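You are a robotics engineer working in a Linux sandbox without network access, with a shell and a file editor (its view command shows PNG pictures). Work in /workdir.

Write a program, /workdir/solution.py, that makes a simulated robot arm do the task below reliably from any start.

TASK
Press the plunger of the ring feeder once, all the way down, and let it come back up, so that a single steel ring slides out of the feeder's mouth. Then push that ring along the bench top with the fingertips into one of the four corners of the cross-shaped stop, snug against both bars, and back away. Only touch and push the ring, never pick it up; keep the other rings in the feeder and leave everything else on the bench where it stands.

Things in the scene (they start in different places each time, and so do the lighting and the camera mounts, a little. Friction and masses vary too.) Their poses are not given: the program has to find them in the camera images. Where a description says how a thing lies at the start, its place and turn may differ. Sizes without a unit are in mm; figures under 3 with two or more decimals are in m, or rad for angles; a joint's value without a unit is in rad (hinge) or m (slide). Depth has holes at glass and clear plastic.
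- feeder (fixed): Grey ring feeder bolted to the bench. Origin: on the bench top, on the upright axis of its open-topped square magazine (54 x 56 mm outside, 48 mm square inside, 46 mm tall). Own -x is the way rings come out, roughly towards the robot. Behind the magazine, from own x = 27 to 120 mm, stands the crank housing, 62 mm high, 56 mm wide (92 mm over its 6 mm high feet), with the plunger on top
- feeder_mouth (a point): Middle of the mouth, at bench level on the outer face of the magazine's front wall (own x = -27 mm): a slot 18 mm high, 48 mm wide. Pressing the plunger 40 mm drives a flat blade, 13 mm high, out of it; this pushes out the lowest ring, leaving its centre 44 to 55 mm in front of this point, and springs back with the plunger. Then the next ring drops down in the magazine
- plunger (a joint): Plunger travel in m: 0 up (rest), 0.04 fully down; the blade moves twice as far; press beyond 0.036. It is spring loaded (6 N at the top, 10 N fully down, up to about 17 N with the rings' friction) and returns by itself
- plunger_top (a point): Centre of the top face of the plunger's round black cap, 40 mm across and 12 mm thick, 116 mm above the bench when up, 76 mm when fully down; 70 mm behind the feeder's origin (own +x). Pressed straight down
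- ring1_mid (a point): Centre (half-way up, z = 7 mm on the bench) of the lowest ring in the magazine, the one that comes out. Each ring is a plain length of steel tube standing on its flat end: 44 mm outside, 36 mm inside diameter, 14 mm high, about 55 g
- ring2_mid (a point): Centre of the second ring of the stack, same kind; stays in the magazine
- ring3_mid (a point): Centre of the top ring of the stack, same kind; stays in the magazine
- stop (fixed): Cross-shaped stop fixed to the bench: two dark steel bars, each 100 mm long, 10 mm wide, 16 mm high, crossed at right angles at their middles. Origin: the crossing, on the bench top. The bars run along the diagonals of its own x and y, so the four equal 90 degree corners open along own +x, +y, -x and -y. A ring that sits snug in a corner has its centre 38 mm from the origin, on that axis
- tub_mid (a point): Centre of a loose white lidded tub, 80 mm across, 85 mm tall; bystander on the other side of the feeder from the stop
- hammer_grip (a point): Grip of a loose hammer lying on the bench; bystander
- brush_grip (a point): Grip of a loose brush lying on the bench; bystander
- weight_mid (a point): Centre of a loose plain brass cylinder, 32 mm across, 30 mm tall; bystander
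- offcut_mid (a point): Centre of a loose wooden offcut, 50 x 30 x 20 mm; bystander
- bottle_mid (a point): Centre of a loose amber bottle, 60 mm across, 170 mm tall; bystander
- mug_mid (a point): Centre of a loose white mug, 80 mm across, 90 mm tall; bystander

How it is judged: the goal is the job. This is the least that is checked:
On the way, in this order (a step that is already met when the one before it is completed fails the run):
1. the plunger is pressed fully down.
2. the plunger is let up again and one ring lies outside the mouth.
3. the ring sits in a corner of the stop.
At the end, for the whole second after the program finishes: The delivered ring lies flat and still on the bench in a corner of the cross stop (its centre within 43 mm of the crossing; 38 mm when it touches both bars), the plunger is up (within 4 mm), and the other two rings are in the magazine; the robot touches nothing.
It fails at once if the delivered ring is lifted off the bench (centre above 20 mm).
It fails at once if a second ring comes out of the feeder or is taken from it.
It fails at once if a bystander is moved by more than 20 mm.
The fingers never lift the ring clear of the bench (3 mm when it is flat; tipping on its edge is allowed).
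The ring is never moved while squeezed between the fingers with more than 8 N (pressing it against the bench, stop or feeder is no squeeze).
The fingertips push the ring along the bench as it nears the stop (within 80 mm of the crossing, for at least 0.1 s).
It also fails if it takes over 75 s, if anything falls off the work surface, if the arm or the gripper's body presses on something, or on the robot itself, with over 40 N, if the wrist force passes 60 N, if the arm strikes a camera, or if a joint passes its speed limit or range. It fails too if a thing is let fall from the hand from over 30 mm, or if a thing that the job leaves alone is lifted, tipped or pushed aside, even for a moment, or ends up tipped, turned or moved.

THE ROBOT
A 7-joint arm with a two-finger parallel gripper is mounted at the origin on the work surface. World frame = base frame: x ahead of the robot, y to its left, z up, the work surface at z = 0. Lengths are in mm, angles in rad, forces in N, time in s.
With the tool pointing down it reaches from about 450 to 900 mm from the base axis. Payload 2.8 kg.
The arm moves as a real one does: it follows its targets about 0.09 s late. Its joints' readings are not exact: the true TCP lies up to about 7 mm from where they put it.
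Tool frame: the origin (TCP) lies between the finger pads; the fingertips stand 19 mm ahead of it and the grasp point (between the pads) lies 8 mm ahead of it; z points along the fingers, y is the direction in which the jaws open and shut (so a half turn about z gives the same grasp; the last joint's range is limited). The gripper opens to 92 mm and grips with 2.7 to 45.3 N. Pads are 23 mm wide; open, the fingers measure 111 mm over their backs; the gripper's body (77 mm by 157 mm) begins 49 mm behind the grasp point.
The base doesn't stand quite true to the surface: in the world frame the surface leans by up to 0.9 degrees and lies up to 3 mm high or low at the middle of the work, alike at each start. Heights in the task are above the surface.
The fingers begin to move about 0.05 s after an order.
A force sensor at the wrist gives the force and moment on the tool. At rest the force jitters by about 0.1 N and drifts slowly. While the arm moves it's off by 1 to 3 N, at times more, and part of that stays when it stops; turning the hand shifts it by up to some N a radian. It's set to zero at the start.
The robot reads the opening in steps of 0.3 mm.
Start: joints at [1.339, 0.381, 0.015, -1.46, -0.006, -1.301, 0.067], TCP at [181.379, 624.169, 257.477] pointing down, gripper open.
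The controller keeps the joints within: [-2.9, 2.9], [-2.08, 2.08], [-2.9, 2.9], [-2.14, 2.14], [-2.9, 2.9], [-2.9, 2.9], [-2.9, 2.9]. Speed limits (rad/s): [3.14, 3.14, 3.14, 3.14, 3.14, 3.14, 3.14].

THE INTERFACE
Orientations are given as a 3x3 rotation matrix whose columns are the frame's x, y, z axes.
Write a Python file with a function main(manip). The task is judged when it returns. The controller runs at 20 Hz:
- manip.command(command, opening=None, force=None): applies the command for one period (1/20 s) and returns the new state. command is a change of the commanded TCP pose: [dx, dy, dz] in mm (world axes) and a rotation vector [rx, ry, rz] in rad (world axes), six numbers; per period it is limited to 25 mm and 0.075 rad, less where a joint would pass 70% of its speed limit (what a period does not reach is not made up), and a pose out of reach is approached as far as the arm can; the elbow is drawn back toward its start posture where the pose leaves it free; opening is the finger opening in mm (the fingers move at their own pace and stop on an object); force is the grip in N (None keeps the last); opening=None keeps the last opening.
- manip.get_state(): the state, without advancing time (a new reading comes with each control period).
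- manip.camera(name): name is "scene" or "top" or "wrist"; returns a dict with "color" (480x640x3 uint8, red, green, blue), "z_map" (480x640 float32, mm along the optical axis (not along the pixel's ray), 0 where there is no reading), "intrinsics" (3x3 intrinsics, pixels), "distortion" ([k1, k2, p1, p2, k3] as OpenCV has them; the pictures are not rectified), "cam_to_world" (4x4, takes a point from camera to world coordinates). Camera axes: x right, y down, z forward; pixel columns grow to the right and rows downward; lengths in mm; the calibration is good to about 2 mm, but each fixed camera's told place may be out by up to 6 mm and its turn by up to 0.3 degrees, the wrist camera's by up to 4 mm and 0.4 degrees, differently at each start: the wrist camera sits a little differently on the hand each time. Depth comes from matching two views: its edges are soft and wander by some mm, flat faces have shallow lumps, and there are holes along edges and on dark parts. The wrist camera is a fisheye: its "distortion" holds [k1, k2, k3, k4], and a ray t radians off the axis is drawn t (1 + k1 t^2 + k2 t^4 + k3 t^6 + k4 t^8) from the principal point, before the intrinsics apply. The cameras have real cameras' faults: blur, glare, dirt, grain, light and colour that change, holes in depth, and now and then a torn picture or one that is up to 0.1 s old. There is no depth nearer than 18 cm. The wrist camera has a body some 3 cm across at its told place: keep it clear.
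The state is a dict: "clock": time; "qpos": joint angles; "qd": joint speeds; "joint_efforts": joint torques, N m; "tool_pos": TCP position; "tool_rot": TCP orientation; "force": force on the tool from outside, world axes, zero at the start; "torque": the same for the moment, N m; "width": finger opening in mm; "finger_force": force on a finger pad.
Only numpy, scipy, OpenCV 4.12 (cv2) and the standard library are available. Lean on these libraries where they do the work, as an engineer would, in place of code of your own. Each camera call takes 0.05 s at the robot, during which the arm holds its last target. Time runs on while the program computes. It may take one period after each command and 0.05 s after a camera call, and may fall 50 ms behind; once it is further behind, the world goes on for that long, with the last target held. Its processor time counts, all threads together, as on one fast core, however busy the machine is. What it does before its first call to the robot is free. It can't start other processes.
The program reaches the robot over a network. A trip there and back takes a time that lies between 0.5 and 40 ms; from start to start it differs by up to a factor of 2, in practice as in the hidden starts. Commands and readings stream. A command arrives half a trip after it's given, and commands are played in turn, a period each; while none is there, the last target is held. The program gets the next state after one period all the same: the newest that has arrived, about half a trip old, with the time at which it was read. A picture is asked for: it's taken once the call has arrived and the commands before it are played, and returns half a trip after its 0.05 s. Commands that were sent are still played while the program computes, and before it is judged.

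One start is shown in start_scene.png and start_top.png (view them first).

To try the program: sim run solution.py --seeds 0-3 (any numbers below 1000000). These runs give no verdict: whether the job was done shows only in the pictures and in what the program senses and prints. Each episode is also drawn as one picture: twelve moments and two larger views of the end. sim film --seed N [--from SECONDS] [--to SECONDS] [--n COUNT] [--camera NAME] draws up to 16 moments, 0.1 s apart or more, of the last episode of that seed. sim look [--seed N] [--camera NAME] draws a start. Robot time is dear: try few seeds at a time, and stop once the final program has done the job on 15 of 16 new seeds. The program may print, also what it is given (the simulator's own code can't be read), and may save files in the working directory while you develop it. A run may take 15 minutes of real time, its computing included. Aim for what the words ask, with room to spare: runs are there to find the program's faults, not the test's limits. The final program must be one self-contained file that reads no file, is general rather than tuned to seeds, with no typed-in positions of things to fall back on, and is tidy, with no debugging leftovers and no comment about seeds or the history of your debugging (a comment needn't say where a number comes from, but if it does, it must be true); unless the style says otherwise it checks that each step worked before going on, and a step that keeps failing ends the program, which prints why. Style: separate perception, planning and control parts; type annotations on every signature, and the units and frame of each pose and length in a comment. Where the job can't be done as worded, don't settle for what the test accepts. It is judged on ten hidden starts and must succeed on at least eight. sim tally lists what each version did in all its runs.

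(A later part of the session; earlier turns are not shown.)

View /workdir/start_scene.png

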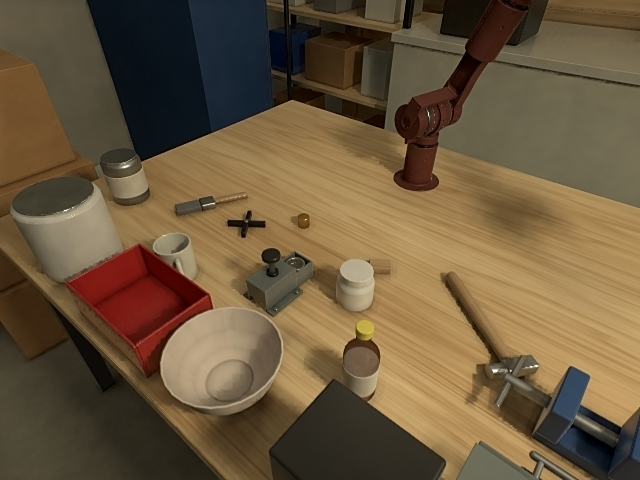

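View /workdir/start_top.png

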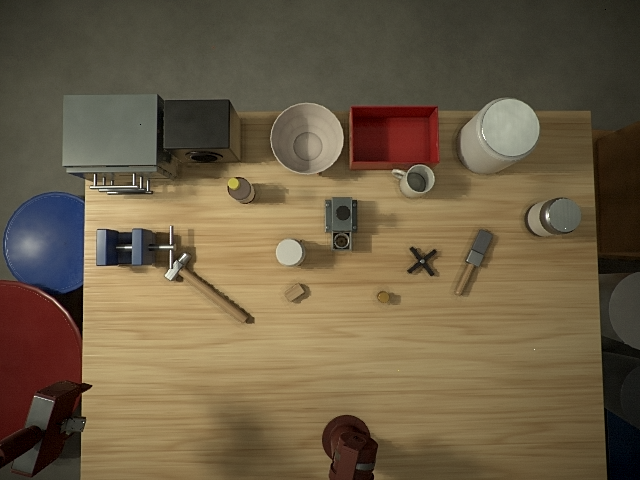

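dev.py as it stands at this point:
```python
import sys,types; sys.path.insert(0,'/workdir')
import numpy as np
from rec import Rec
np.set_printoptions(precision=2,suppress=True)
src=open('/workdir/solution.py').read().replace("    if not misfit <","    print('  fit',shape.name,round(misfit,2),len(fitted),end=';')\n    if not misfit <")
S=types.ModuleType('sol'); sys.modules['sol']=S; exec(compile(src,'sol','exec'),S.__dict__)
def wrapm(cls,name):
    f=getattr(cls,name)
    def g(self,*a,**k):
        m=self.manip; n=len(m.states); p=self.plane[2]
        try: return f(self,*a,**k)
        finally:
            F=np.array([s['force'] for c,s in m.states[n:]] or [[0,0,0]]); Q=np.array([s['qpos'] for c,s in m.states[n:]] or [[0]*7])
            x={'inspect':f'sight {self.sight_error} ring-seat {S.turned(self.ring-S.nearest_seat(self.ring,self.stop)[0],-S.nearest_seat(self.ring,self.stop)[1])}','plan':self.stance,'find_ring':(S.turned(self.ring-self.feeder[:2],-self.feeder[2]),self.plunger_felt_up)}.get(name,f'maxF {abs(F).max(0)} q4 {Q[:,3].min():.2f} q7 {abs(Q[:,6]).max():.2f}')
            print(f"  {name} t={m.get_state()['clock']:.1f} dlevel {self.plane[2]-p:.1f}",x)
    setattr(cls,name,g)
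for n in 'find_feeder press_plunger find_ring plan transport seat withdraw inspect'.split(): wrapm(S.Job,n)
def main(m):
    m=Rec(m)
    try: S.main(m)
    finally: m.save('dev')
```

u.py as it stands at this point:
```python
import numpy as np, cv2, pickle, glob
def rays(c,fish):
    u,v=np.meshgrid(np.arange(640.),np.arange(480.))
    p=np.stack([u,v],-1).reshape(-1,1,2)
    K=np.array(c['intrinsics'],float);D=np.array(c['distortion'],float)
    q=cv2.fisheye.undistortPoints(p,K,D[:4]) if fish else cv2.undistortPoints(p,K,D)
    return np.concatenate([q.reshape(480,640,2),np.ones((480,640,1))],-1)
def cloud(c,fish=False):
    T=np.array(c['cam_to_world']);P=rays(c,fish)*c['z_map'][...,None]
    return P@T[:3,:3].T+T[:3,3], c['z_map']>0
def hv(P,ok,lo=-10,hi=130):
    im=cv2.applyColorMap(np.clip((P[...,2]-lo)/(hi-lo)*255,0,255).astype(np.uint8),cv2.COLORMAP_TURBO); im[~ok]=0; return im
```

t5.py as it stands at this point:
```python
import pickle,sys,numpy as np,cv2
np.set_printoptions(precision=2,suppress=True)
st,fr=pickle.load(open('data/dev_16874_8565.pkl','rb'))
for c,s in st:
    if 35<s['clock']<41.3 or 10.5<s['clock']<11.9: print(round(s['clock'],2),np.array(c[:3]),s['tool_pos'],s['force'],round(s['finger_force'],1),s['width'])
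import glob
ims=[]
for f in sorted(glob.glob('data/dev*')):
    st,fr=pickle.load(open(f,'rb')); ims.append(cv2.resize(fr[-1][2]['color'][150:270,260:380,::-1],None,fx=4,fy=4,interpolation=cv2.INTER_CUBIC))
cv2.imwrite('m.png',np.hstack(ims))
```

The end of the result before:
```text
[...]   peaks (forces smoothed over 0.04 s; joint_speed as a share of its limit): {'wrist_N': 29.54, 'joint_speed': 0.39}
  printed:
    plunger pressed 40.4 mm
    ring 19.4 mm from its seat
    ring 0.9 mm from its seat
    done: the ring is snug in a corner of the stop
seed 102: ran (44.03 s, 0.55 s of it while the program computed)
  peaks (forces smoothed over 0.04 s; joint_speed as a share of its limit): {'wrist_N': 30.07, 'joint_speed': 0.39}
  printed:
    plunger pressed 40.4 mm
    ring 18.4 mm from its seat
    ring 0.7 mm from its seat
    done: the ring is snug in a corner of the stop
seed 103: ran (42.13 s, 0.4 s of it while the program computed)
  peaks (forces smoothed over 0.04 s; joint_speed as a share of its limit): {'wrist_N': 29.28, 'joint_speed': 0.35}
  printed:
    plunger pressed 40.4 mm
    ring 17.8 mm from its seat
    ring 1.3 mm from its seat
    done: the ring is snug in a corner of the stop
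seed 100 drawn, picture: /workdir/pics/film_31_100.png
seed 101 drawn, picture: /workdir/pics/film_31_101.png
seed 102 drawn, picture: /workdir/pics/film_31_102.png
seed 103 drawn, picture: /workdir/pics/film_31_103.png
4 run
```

```bash
cd /workdir; sim film --seed 103 --n 2 --camera top; python3 -c "
import cv2,glob,os
f=max(glob.glob('pics/*'),key=os.path.getmtime);print(f,cv2.imread(f).shape)"
```

View /workdir/pics/film_31_103.png

```text
picture: /workdir/pics/part_0_103.png
pics/part_0_103.png (450, 1200, 3)
```

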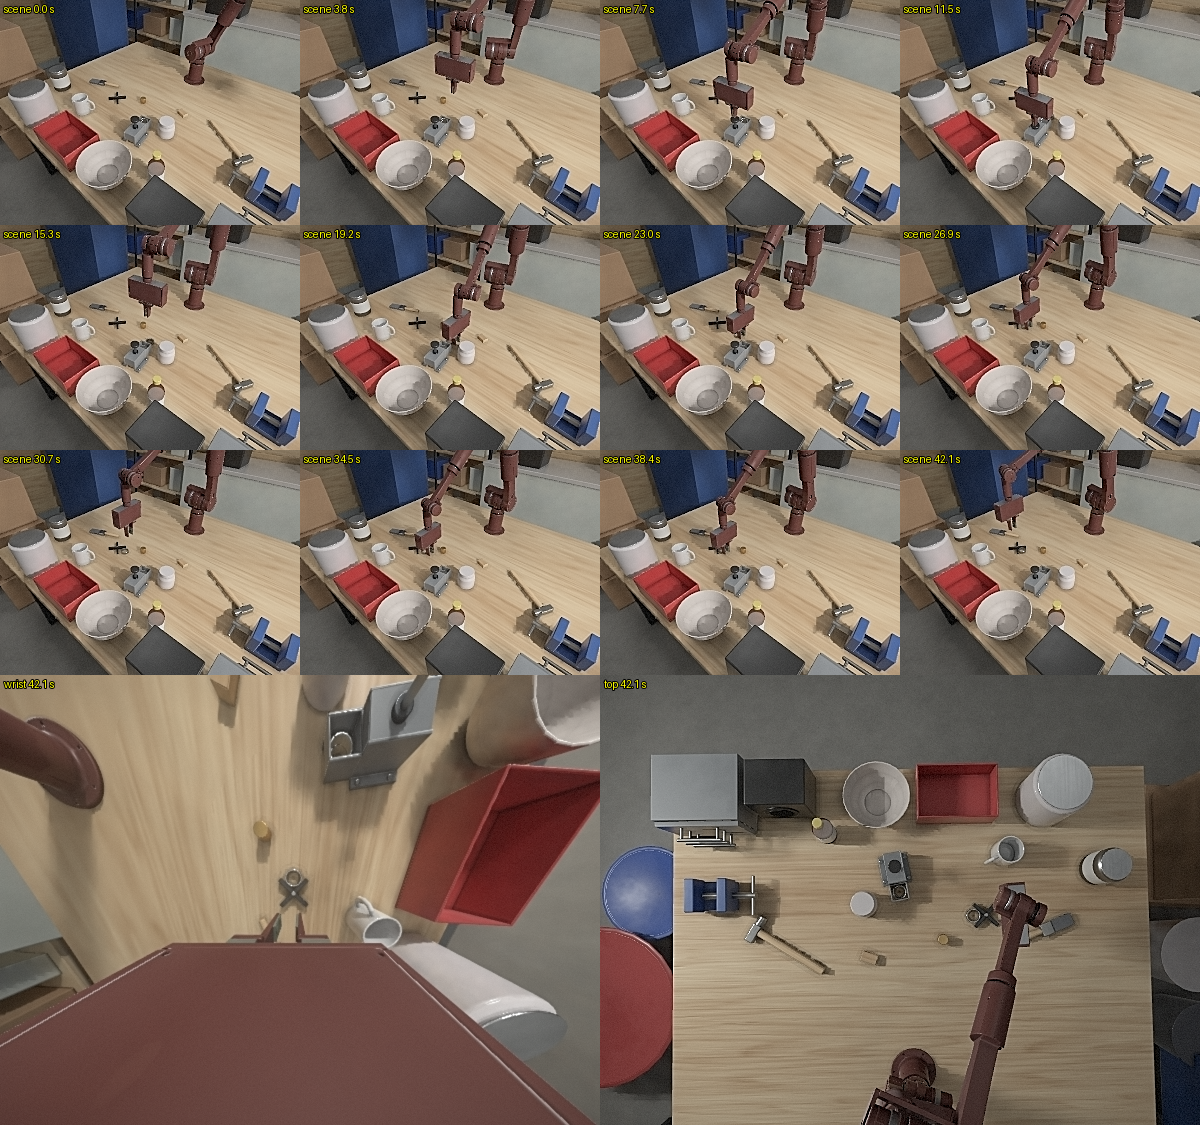

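```bash
cd /workdir; sim run solution.py --seeds 104-109 | grep -v "drawn\|printed"
```

```text
seed 104: ran (43.88 s, 0.6 s of it while the program computed)
  peaks (forces smoothed over 0.04 s; joint_speed as a share of its limit): {'wrist_N': 29.12, 'joint_speed': 0.35}
    plunger pressed 40.4 mm
    ring 20.1 mm from its seat
    ring 0.5 mm from its seat
    done: the ring is snug in a corner of the stop
seed 105: ran (67.08 s, 0.5 s of it while the program computed)
  peaks (forces smoothed over 0.04 s; joint_speed as a share of its limit): {'wrist_N': 28.41, 'joint_speed': 0.39}
    plunger pressed 40.4 mm
    ring 20.4 mm from its seat
    ring 3.5 mm from its seat
    ring 3.0 mm from its seat
    ring 2.9 mm from its seat
    gave up: the ring is not both felt and seen snug (2.9 mm off)
seed 106: ran (41.93 s, 0.65 s of it while the program computed)
  peaks (forces smoothed over 0.04 s; joint_speed as a share of its limit): {'wrist_N': 28.78, 'joint_speed': 0.39}
    plunger pressed 40.4 mm
    ring 19.3 mm from its seat
    ring 0.5 mm from its seat
    done: the ring is snug in a corner of the stop
seed 107: ran (39.61 s, 0.57 s of it while the program computed)
  peaks (forces smoothed over 0.04 s; joint_speed as a share of its limit): {'wrist_N': 29.84, 'joint_speed': 0.38}
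    plunger pressed 40.4 mm
    ring 19.2 mm from its seat
    ring 0.6 mm from its seat
    done: the ring is snug in a corner of the stop
seed 108: ran (41.37 s, 0.68 s of it while the program computed)
  peaks (forces smoothed over 0.04 s; joint_speed as a share of its limit): {'wrist_N': 29.93, 'joint_speed': 0.35}
    plunger pressed 40.4 mm
    ring 18.7 mm from its seat
    ring 0.7 mm from its seat
    done: the ring is snug in a corner of the stop
seed 109: ran (43.4 s, 0.62 s of it while the program computed)
  peaks (forces smoothed over 0.04 s; joint_speed as a share of its limit): {'wrist_N': 29.3, 'joint_speed': 0.39}
    plunger pressed 40.4 mm
    ring 13.3 mm from its seat
    ring 0.7 mm from its seat
    done: the ring is snug in a corner of the stop
6 run
```

```bash
cd /workdir; sim run dev.py --seeds 105 | tee o.txt; f=$(grep -o '/workdir/data/dev.*pkl' o.txt); cat > t5.py <<'E'
import pickle,sys,numpy as np,cv2, solution as S
from u import *
np.set_printoptions(precision=2,suppress=True)
st,fr=pickle.load(open(sys.argv[1],'rb'))
for c,s in st[::2]:
    if 32<s['clock']<54 and s['tool_pos'][2]<45: print(round(s['clock'],2),np.array(c[:3]),s['tool_pos'],s['force'],round(s['finger_force'],1),s['width'])
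W=[f[2] for f in fr[11::3]]
cv2.imwrite('m.png',np.vstack([np.hstack([cv2.resize(g(c)[150:270,260:380],None,fx=4,fy=4,interpolation=cv2.INTER_CUBIC) for c in W]) for g in (lambda c:c['color'][...,::-1],lambda c:hv(*cloud(c,True),hi=35))]))
E
python3 t5.py $f
```

View /workdir/m.png

```text
seed 105: ran (64.84 s, 1.26 s of it while the program computed)
  peaks (forces smoothed over 0.04 s; joint_speed as a share of its limit): {'wrist_N': 28.22, 'joint_speed': 0.39}
  printed:
      fit feeder 0.04 1744;  fit stop 0.14 1256;  fit feeder 0.02 2851;  find_feeder t=6.3 dlevel 15.1 maxF [0 0 0] q4 0.00 q7 0.00
    plunger pressed 40.4 mm
      press_plunger t=14.4 dlevel -0.7 maxF [ 9.8   2.52 26.13] q4 -1.65 q7 0.15
      fit ring 0.26 420;  find_ring t=16.0 dlevel 0.0 (array([-76.22,   1.31]), np.True_)
      plan t=16.2 dlevel 0.0 Stance(facing=1, opening=24.0, lead=-29.0, run_up=11.0, surcharge=0.0)
      transport t=30.3 dlevel 0.0 maxF [1.51 3.   1.09] q4 -1.99 q7 1.75
      withdraw t=32.6 dlevel 0.0 maxF [1.47 1.85 1.07] q4 -1.95 q7 0.36
      fit stop 0.14 3409;  fit ring 0.12 782;  fit stop 0.06 3143;  inspect t=33.0 dlevel 0.2 sight [-2.63  6.77] ring-seat [-18.79  -7.12]
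    ring 20.1 mm from its seat
      seat t=40.9 dlevel 0.0 maxF [5.46 3.19 2.87] q4 -1.93 q7 0.37
      withdraw t=42.8 dlevel 0.0 maxF [5.43 3.07 3.5 ] q4 -1.89 q7 0.36
      fit stop 0.21 3378;  fit ring 0.15 684;  fit stop 0.04 2844;  inspect t=43.2 dlevel 0.1 sight [-2.63  6.77] ring-seat [-3.21  2.13]
    ring 3.9 mm from its seat
      seat t=51.5 dlevel 0.0 maxF [4.58 4.68 2.18] q4 -1.90 q7 0.36
      withdraw t=53.3 dlevel 0.0 maxF [4.73 2.42 2.6 ] q4 -1.89 q7 0.36
      fit stop 0.2 3390;  fit ring 0.13 693;  fit stop 0.05 2861;  inspect t=53.7 dlevel 0.0 sight [-2.63  6.77] ring-seat [-3.11  2.38]
    ring 3.9 mm from its seat
      seat t=61.2 dlevel 0.0 maxF [4.46 4.58 2.12] q4 -1.90 q7 0.36
      withdraw t=63.1 dlevel 0.0 maxF [4.38 2.89 2.98] q4 -1.89 q7 0.37
      fit stop 0.2 3382;  fit ring 0.14 693;  fit stop 0.05 2852;  inspect t=63.5 dlevel 0.0 sight [-2.63  6.77] ring-seat [-3.02  2.07]
    ring 3.7 mm from its seat
    gave up: the ring is not both felt and seen snug (3.7 mm off)
    saved /workdir/data/dev_17651_29836.pkl
seed 105 drawn, picture: /workdir/pics/film_38_105.png
1 run
34.69 [0. 0. 0.] [ 465.81 -279.05   42.61] [ 0.71 -0.77 -0.09] 0.0 23.895
34.79 [0. 0. 0.] [ 465.92 -279.12   42.53] [ 1.11 -1.11  0.1 ] 0.0 23.895
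34.89 [ 0.    0.14 -0.11] [ 465.94 -279.05   42.56] [ 0.88 -1.06 -0.1 ] 0.0 23.895
34.99 [-0.03  0.11 -0.11] [ 465.99 -278.79   42.4 ] [ 0.97 -1.03  0.28] 0.0 23.895
35.09 [ 0.    0.   -0.38] [ 465.84 -278.54   42.01] [ 0.7  -0.61 -0.12] 0.0 23.895
35.19 [ 0.    0.   -0.78] [ 465.8  -278.51   41.2 ] [ 0.81 -0.89  0.08] 0.0 23.895
35.29 [ 0.    0.   -1.04] [ 465.75 -278.5    39.66] [ 0.75 -1.06 -0.08] 0.0 23.895
35.39 [ 0.    0.   -1.17] [ 465.7  -278.48   37.59] [ 0.82 -1.24  0.22] 0.0 23.895
35.49 [ 0.    0.   -1.17] [ 465.67 -278.47   35.25] [ 0.58 -1.66  0.17] 0.0 23.895
35.59 [ 0.    0.   -1.04] [ 465.65 -278.46   32.92] [ 0.98 -1.26  0.01] 0.0 23.895
35.69 [ 0.    0.   -0.78] [ 465.63 -278.45   30.84] [ 0.57 -1.28 -0.49] 0.0 23.895
35.79 [ 0.    0.   -0.38] [ 465.63 -278.45   29.29] [ 0.65 -0.91  0.06] 0.0 23.895
35.89 [0. 0. 0.] [ 465.63 -278.45   28.52] [ 0.29 -0.95 -0.09] 0.0 23.895
35.99 [0. 0. 0.] [ 465.61 -278.44   28.38] [ 0.75 -1.09  0.06] 0.0 23.895
36.09 [ 0.08  0.01 -0.  ] [ 465.55 -278.42   28.34] [ 1.01 -1.04 -0.05] 0.0 23.895
36.19 [0.41 0.05 0.03] [ 465.51 -278.27   28.18] [ 0.93 -1.3   0.08] 0.0 23.895
36.29 [0.69 0.08 0.06] [ 465.56 -277.81   27.69] [ 0.87 -1.13 -0.03] 0.0 23.895
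36.39 [0.97 0.07 0.1 ] [ 466.25 -277.33   27.7 ] [ 0.71 -0.97 -0.14] 0.0 23.895
36.49 [1.11 0.11 0.07] [ 468.67 -277.48   28.2 ] [ 0.32 -0.86  0.23] 0.0 23.895
36.59 [1.11 0.2  0.02] [ 471.79 -277.85   28.59] [ 0.74 -0.85 -0.46] 0.0 23.895
36.69 [ 1.11  0.26 -0.02] [ 474.07 -277.65   28.8 ] [ 0.25 -0.94  0.26] 0.0 23.895
36.79 [ 1.16  0.28 -0.02] [ 476.16 -277.28   28.86] [ 0.71 -1.36  0.08] 0.1 23.895
36.89 [ 1.21  0.26 -0.03] [ 477.45 -276.48   28.87] [ 0.32 -1.4   0.18] 0.1 23.895
36.99 [ 1.25  0.23 -0.02] [ 479.83 -276.16   28.85] [ 0.37 -1.09 -0.13] 0.1 23.895
37.09 [ 1.09  0.22 -0.03] [ 482.81 -275.57   28.81] [ 0.09 -1.01 -0.05] 0.1 23.895
37.19 [ 0.9   0.17 -0.02] [ 485.37 -275.01   28.76] [ 0.64 -0.49  0.73] 0.1 23.895
37.29 [ 0.69  0.13 -0.02] [ 487.39 -274.6    28.71] [ 0.81 -1.31  0.65] 0.1 23.895
37.39 [ 0.46  0.09 -0.01] [ 488.91 -274.3    28.67] [ 0.71 -1.09  0.03] 0.1 23.895
37.49 [ 0.2   0.04 -0.01] [ 489.92 -274.11   28.64] [ 0.94 -1.02  0.22] 0.1 23.895
37.59 [-0.02 -0.01 -0.  ] [ 490.45 -273.95   28.62] [ 0.48 -1.14  0.18] 0.1 23.895
37.69 [0. 0. 0.] [ 490.64 -273.82   28.61] [ 0.47 -1.28  0.05] 0.1 23.895
37.79 [0. 0. 0.] [ 490.76 -273.7    28.61] [ 0.71 -1.24  0.21] 0.1 23.895
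37.89 [ 0.25 -0.03  0.  ] [ 490.88 -273.57   28.59] [ 0.53 -1.25  0.27] 0.1 23.895
37.99 [ 0.25 -0.03  0.  ] [ 491.29 -273.51   28.56] [ 0.35 -1.13  0.28] 0.1 23.895
38.09 [ 0.24 -0.03  0.  ] [ 491.69 -273.63   28.55] [ 0.42 -1.19  0.01] 0.1 23.895
38.19 [ 0.25 -0.03  0.  ] [ 492.04 -273.85   28.55] [ 0.65 -0.88 -0.09] 0.1 23.895
38.29 [ 0.25 -0.03  0.  ] [ 492.43 -274.05   28.57] [ 0.45 -1.24 -0.08] 0.1 23.895
38.39 [ 0.25 -0.03  0.  ] [ 492.87 -274.2    28.58] [ 0.64 -1.11 -0.26] 0.1 23.895
38.49 [ 0.25 -0.03  0.  ] [ 493.31 -274.3    28.59] [ 0.49 -1.14 -0.03] 0.1 23.895
38.59 [ 0.24 -0.03  0.  ] [ 493.63 -274.33   28.53] [ 0.48 -0.83  0.45] 0.2 23.895
38.69 [ 0.24 -0.03  0.  ] [ 494.18 -274.39   28.53] [ 0.42 -0.68  0.02] 0.1 23.895
38.79 [ 0.24 -0.03  0.  ] [ 494.72 -274.47   28.56] [ 0.58 -0.79 -0.16] 0.1 23.895
38.89 [ 0.24 -0.03  0.  ] [ 495.24 -274.55   28.59] [ 0.46 -1.03 -0.22] 0.1 23.895
38.99 [ 0.23 -0.03  0.  ] [ 495.42 -274.59   28.52] [ 0.02 -0.82  0.24] 0.4 23.895
39.09 [ 0.19 -0.02  0.  ] [ 495.57 -274.7    28.48] [-0.99 -0.52  0.98] 0.6 23.895
39.19 [ 0.16 -0.02  0.  ] [ 495.81 -275.3    28.51] [-0.75 -0.89  0.34] 0.5 23.895
39.29 [ 0.23 -0.02  0.  ] [ 496.22 -276.34   28.68] [ 0.38 -0.92  0.07] 0.1 23.895
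39.39 [ 0.23 -0.03  0.  ] [ 496.67 -276.48   28.7 ] [-0.48 -1.58  0.01] 0.8 23.895
39.49 [ 0.19 -0.02  0.  ] [ 496.77 -276.46   28.67] [-1.24 -2.01  0.7 ] 1.1 23.895
39.59 [ 0.15 -0.04  0.  ] [ 496.86 -276.5    28.64] [-1.87 -1.87  1.3 ] 1.4 23.895
39.69 [ 0.12 -0.03  0.  ] [ 496.94 -276.57   28.62] [-2.37 -1.58  1.46] 1.4 23.895
39.79 [ 0.13 -0.01  0.  ] [ 497.14 -276.81   28.66] [-1.83 -1.74  0.81] 1.4 23.895
39.89 [ 0.12 -0.04  0.  ] [ 497.41 -277.1    28.69] [-1.9  -1.85  0.58] 1.3 23.895
39.99 [ 0.14 -0.07  0.  ] [ 497.58 -277.28   28.68] [-1.99 -2.02  0.59] 1.4 23.895
40.09 [ 0.07 -0.1   0.  ] [ 497.7  -277.28   28.65] [-3.65 -2.56  1.18] 2.1 23.895
40.19 [ 0.02 -0.13  0.  ] [ 497.78 -277.23   28.63] [-4.38 -2.92  1.84] 2.6 23.895
40.29 [-0.02 -0.18  0.  ] [ 497.8  -277.23   28.62] [-4.63 -3.05  1.96] 2.7 23.895
40.39 [-0.02 -0.15  0.  ] [ 497.82 -277.24   28.61] [-4.93 -2.84  1.97] 2.8 23.895
40.49 [-0.04 -0.15  0.  ] [ 497.83 -277.25   28.6 ] [-5.22 -2.71  2.49] 2.9 23.895
40.59 [-0.05 -0.16  0.  ] [ 497.84 -277.27   28.59] [-5.33 -2.66  2.46] 2.9 23.895
40.69 [-0.05 -0.13  0.  ] [ 497.84 -277.31   28.59] [-5.43 -2.33  2.49] 2.9 23.895
40.79 [-0.04 -0.11  0.  ] [ 497.84 -277.35   28.58] [-5.38 -2.27  2.87] 2.8 23.895
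40.89 [-0.04 -0.07  0.  ] [ 497.84 -277.37   28.58] [-5.25 -1.72  2.82] 2.8 23.895
40.99 [-0.57  0.06 -0.  ] [ 497.83 -277.37   28.58] [-5.37 -2.    2.88] 2.8 23.895
41.09 [-1.1   0.12 -0.  ] [ 497.82 -277.4    28.57] [-5.27 -1.79  3.07] 2.7 23.895
41.19 [-1.37  0.15 -0.  ] [ 497.65 -277.37   28.49] [-3.1  -2.2   2.61] 2.0 23.895
41.29 [-1.37  0.15 -0.  ] [ 496.65 -276.61   28.5 ] [-0.37 -2.22  1.14] 0.7 23.895
41.39 [-1.1   0.12 -0.  ] [ 494.65 -274.13   28.39] [-0.01 -2.28  1.89] 0.8 23.895
41.49 [-0.57  0.06 -0.  ] [ 492.11 -272.2    27.96] [ 0.75 -0.65 -0.09] 0.0 23.895
41.59 [0.   0.   1.23] [ 490.51 -271.57   28.08] [ 0.77 -0.77 -0.36] 0.0 23.895
41.69 [0.   0.   5.45] [ 489.92 -272.54   31.02] [ 0.78 -0.46 -0.66] 0.0 23.895
41.79 [0.   0.   8.47] [ 486.76 -273.19   40.45] [ 0.58 -0.45 -0.06] 0.0 23.895
44.77 [ 0.    0.   -0.88] [ 482.64 -271.52   44.99] [ 1.2  -0.76 -0.25] 0.0 23.895
44.88 [0. 0. 0.] [ 482.65 -271.54   42.43] [ 0.71 -0.95  0.  ] 0.0 23.895
44.98 [0. 0. 0.] [ 482.86 -271.62   42.35] [ 0.75 -0.89  0.04] 0.0 23.895
45.08 [-0.01  0.16 -0.02] [ 482.86 -271.59   42.31] [ 0.46 -1.09  0.27] 0.0 23.895
45.17 [ 0.    0.   -0.13] [ 482.54 -271.43   42.09] [ 0.77 -0.91 -0.16] 0.0 23.895
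45.27 [ 0.   0.  -0.6] [ 482.53 -271.41   41.92] [ 0.46 -1.02  0.39] 0.0 23.895
45.38 [ 0.    0.   -0.93] [ 482.56 -271.41   40.91] [ 0.94 -1.07  0.09] 0.0 23.895
45.48 [ 0.    0.   -1.12] [ 482.49 -271.38   39.06] [ 0.95 -1.   -0.  ] 0.0 23.895
45.58 [ 0.    0.   -1.19] [ 482.42 -271.36   36.77] [ 0.41 -1.29 -0.11] 0.0 23.895
45.67 [ 0.    0.   -1.12] [ 482.38 -271.34   34.36] [ 0.65 -0.69  0.22] 0.0 23.895
45.77 [ 0.    0.   -0.93] [ 482.47 -271.15   32.08] [ 0.73 -1.03  0.06] 0.0 23.895
45.88 [ 0.   0.  -0.6] [ 482.5  -271.06   30.22] [ 0.88 -1.28  0.25] 0.0 23.895
45.98 [ 0.    0.   -0.13] [ 482.51 -271.03   29.02] [ 0.95 -1.32 -0.04] 0.0 23.895
46.08 [0. 0. 0.] [ 482.54 -271.04   28.63] [ 0.9  -1.25 -0.04] 0.0 23.895
46.17 [0. 0. 0.] [ 482.57 -271.04   28.62] [ 0.85 -1.26 -0.  ] 0.0 23.895
46.27 [0. 0. 0.] [ 482.58 -271.03   28.61] [ 0.8  -1.29  0.08] 0.0 23.895
46.38 [0. 0. 0.] [ 482.58 -271.02   28.61] [ 0.85 -1.38 -0.02] 0.0 23.895
46.48 [0. 0. 0.] [ 482.58 -271.     28.61] [ 0.89 -1.36 -0.02] 0.0 23.895
46.58 [ 0.25 -0.03  0.  ] [ 482.63 -270.85   28.5 ] [ 0.7  -1.22 -0.19] 0.0 23.895
46.67 [ 0.25 -0.03  0.  ] [ 482.61 -270.64   28.13] [ 1.1  -1.24  0.07] 0.0 23.895
46.77 [ 0.25 -0.03  0.  ] [ 482.55 -270.44   27.74] [ 0.92 -1.53  0.18] 0.0 23.895
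46.88 [ 0.25 -0.03  0.  ] [ 482.97 -270.49   27.76] [ 1.08 -1.43  0.23] 0.0 23.895
46.98 [ 0.25 -0.03  0.  ] [ 483.96 -270.82   28.1 ] [ 0.75 -1.47 -0.1 ] 0.0 23.895
47.08 [ 0.25 -0.03  0.  ] [ 484.73 -271.06   28.32] [ 0.73 -1.33 -0.38] 0.0 23.895
47.17 [ 0.24 -0.03  0.  ] [ 485.37 -271.25   28.45] [ 0.72 -1.14 -0.15] 0.0 23.895
47.27 [ 0.25 -0.03  0.  ] [ 485.92 -271.41   28.53] [ 0.69 -0.8  -0.35] 0.0 23.895
47.38 [ 0.25 -0.03  0.  ] [ 486.42 -271.55   28.57] [ 0.63 -0.79 -0.39] 0.0 23.895
47.48 [ 0.23 -0.02  0.  ] [ 486.9  -271.67   28.6 ] [ 0.32 -0.67 -0.45] 0.0 23.895
47.58 [ 0.23 -0.03  0.  ] [ 487.47 -271.58   28.6 ] [ 0.46 -0.73 -0.05] 0.0 23.895
47.67 [ 0.22 -0.02  0.  ] [ 487.99 -271.54   28.6 ] [ 0.47 -0.72  0.09] 0.0 23.895
47.77 [ 0.22 -0.02  0.  ] [ 488.48 -271.54   28.59] [ 0.75 -0.7   0.  ] 0.0 23.895
47.88 [ 0.24 -0.03  0.  ] [ 488.96 -271.55   28.59] [ 0.56 -0.68  0.11] 0.0 23.895
47.98 [ 0.23 -0.01  0.  ] [ 489.43 -271.65   28.6 ] [ 0.75 -0.72 -0.06] 0.0 23.895
48.08 [ 0.24 -0.01  0.  ] [ 489.9  -271.7    28.61] [ 0.56 -0.68 -0.02] 0.0 23.895
48.17 [ 0.23 -0.03  0.  ] [ 490.37 -271.74   28.61] [ 0.43 -0.96 -0.22] 0.0 23.895
48.27 [ 0.22 -0.02  0.  ] [ 490.83 -271.79   28.61] [ 0.57 -1.39  0.07] 0.0 23.895
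48.38 [ 0.23 -0.03  0.  ] [ 491.29 -271.85   28.61] [ 0.65 -1.19 -0.25] 0.0 23.895
48.48 [ 0.23 -0.02  0.  ] [ 491.76 -271.9    28.61] [ 0.51 -1.35 -0.16] 0.0 23.895
48.58 [ 0.23 -0.02  0.  ] [ 492.22 -271.96   28.61] [ 0.43 -1.11  0.05] 0.0 23.895
48.67 [ 0.23 -0.03  0.  ] [ 492.68 -272.01   28.61] [ 0.7  -0.88 -0.27] 0.0 23.895
48.77 [ 0.24 -0.03  0.  ] [ 493.1  -272.05   28.61] [ 0.29 -1.19  0.13] 0.1 23.895
48.88 [ 0.23 -0.03  0.  ] [ 493.13 -271.98   28.6 ] [ 0.65 -1.38  0.34] 0.1 23.895
48.98 [ 0.22 -0.02  0.  ] [ 493.17 -271.9    28.62] [ 0.58 -1.26  0.09] 0.1 23.895
49.08 [ 0.22 -0.02  0.  ] [ 493.31 -271.94   28.61] [ 0.34 -1.17  0.39] 0.3 23.895
49.17 [ 0.2  -0.02  0.  ] [ 493.74 -272.61   28.57] [ 0.04 -1.    0.45] 0.3 23.895
49.27 [ 0.23 -0.03  0.  ] [ 494.21 -273.5    28.6 ] [ 0.2  -0.94 -0.46] 0.1 23.895
49.38 [ 0.22 -0.02  0.  ] [ 494.64 -273.7    28.57] [-0.34 -1.71 -0.23] 0.6 23.895
49.48 [ 0.16 -0.03  0.  ] [ 494.88 -273.81   28.52] [-1.38 -2.1   0.63] 1.1 23.895
49.58 [ 0.15 -0.05  0.  ] [ 495.21 -274.28   28.57] [-0.92 -2.63 -0.07] 1.1 23.895
49.67 [ 0.14 -0.06  0.  ] [ 495.46 -274.56   28.57] [-1.35 -2.2  -0.08] 1.2 23.895
49.77 [ 0.14 -0.08  0.  ] [ 495.73 -274.88   28.65] [-1.58 -2.26 -0.4 ] 1.2 23.895
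49.88 [ 0.14 -0.09  0.  ] [ 496.01 -275.18   28.73] [-1.73 -3.05 -0.19] 1.4 23.895
49.98 [ 0.08 -0.15  0.  ] [ 496.07 -275.02   28.61] [-2.92 -3.63  0.06] 2.2 23.895
50.08 [ 0.02 -0.25  0.  ] [ 496.16 -274.97   28.55] [-3.98 -4.53  0.75] 2.8 23.895
50.17 [-0.01 -0.25  0.  ] [ 496.28 -275.1    28.54] [-4.14 -4.21  0.71] 2.8 24.19
50.27 [ 0.   -0.25  0.  ] [ 496.49 -275.44   28.56] [-3.8  -3.96  0.42] 2.6 24.19
50.38 [ 0.01 -0.25  0.  ] [ 496.7  -275.74   28.56] [-3.53 -4.15  0.13] 2.6 24.19
50.48 [ 0.05 -0.23  0.  ] [ 496.93 -276.06   28.57] [-3.24 -3.99  0.17] 2.5 23.895
50.58 [ 0.04 -0.23  0.  ] [ 497.18 -276.39   28.58] [-3.48 -4.13  0.25] 2.5 23.895
50.67 [ 0.02 -0.21  0.  ] [ 497.26 -276.53   28.53] [-3.8  -3.56  0.71] 2.5 23.895
50.77 [ 0.01 -0.17  0.  ] [ 497.31 -276.63   28.51] [-4.07 -2.93  1.02] 2.4 23.895
50.88 [ 0.01 -0.12  0.  ] [ 497.34 -276.7    28.49] [-3.84 -2.58  1.43] 2.4 23.895
50.98 [ 0.02 -0.13  0.  ] [ 497.46 -276.86   28.5 ] [-3.74 -2.66  1.44] 2.3 23.895
51.08 [ 0.01 -0.12  0.  ] [ 497.68 -277.13   28.51] [-4.06 -2.65  1.18] 2.4 23.895
51.17 [-0.01 -0.09  0.  ] [ 497.73 -277.24   28.47] [-4.47 -1.98  1.88] 2.3 23.895
51.27 [-0.01 -0.03  0.  ] [ 497.73 -277.26   28.46] [-4.38 -2.08  2.02] 2.3 23.895
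51.38 [-0.02 -0.04  0.  ] [ 497.73 -277.29   28.45] [-4.48 -1.59  1.94] 2.3 23.895
51.48 [-0.01 -0.03  0.  ] [ 497.73 -277.29   28.45] [-4.47 -1.72  1.82] 2.3 23.895
51.58 [-0.63  0.12 -0.02] [ 497.73 -277.31   28.46] [-4.36 -1.57  1.61] 2.3 23.895
51.67 [-1.19  0.22 -0.03] [ 497.72 -277.32   28.44] [-4.11 -1.51  2.07] 2.2 23.895
51.77 [-1.44  0.27 -0.04] [ 497.43 -277.24   28.36] [-1.23 -2.27  1.33] 1.2 23.895
51.88 [-1.35  0.25 -0.04] [ 495.81 -275.45   28.28] [-0.67 -2.42  1.43] 1.0 23.895
51.98 [-0.95  0.18 -0.03] [ 493.41 -272.59   27.91] [1.08 0.02 0.46] 0.2 23.895
52.08 [-0.23  0.04 -0.01] [ 490.73 -271.64   27.59] [ 0.76 -1.    0.01] 0.0 23.895
52.17 [0.  0.  3.5] [ 489.87 -271.49   28.54] [ 0.9  -0.7  -0.33] 0.0 23.895
52.27 [0.   0.   7.13] [ 488.15 -273.13   34.49] [ 0.54 -0.14 -1.02] 0.0 23.895
```

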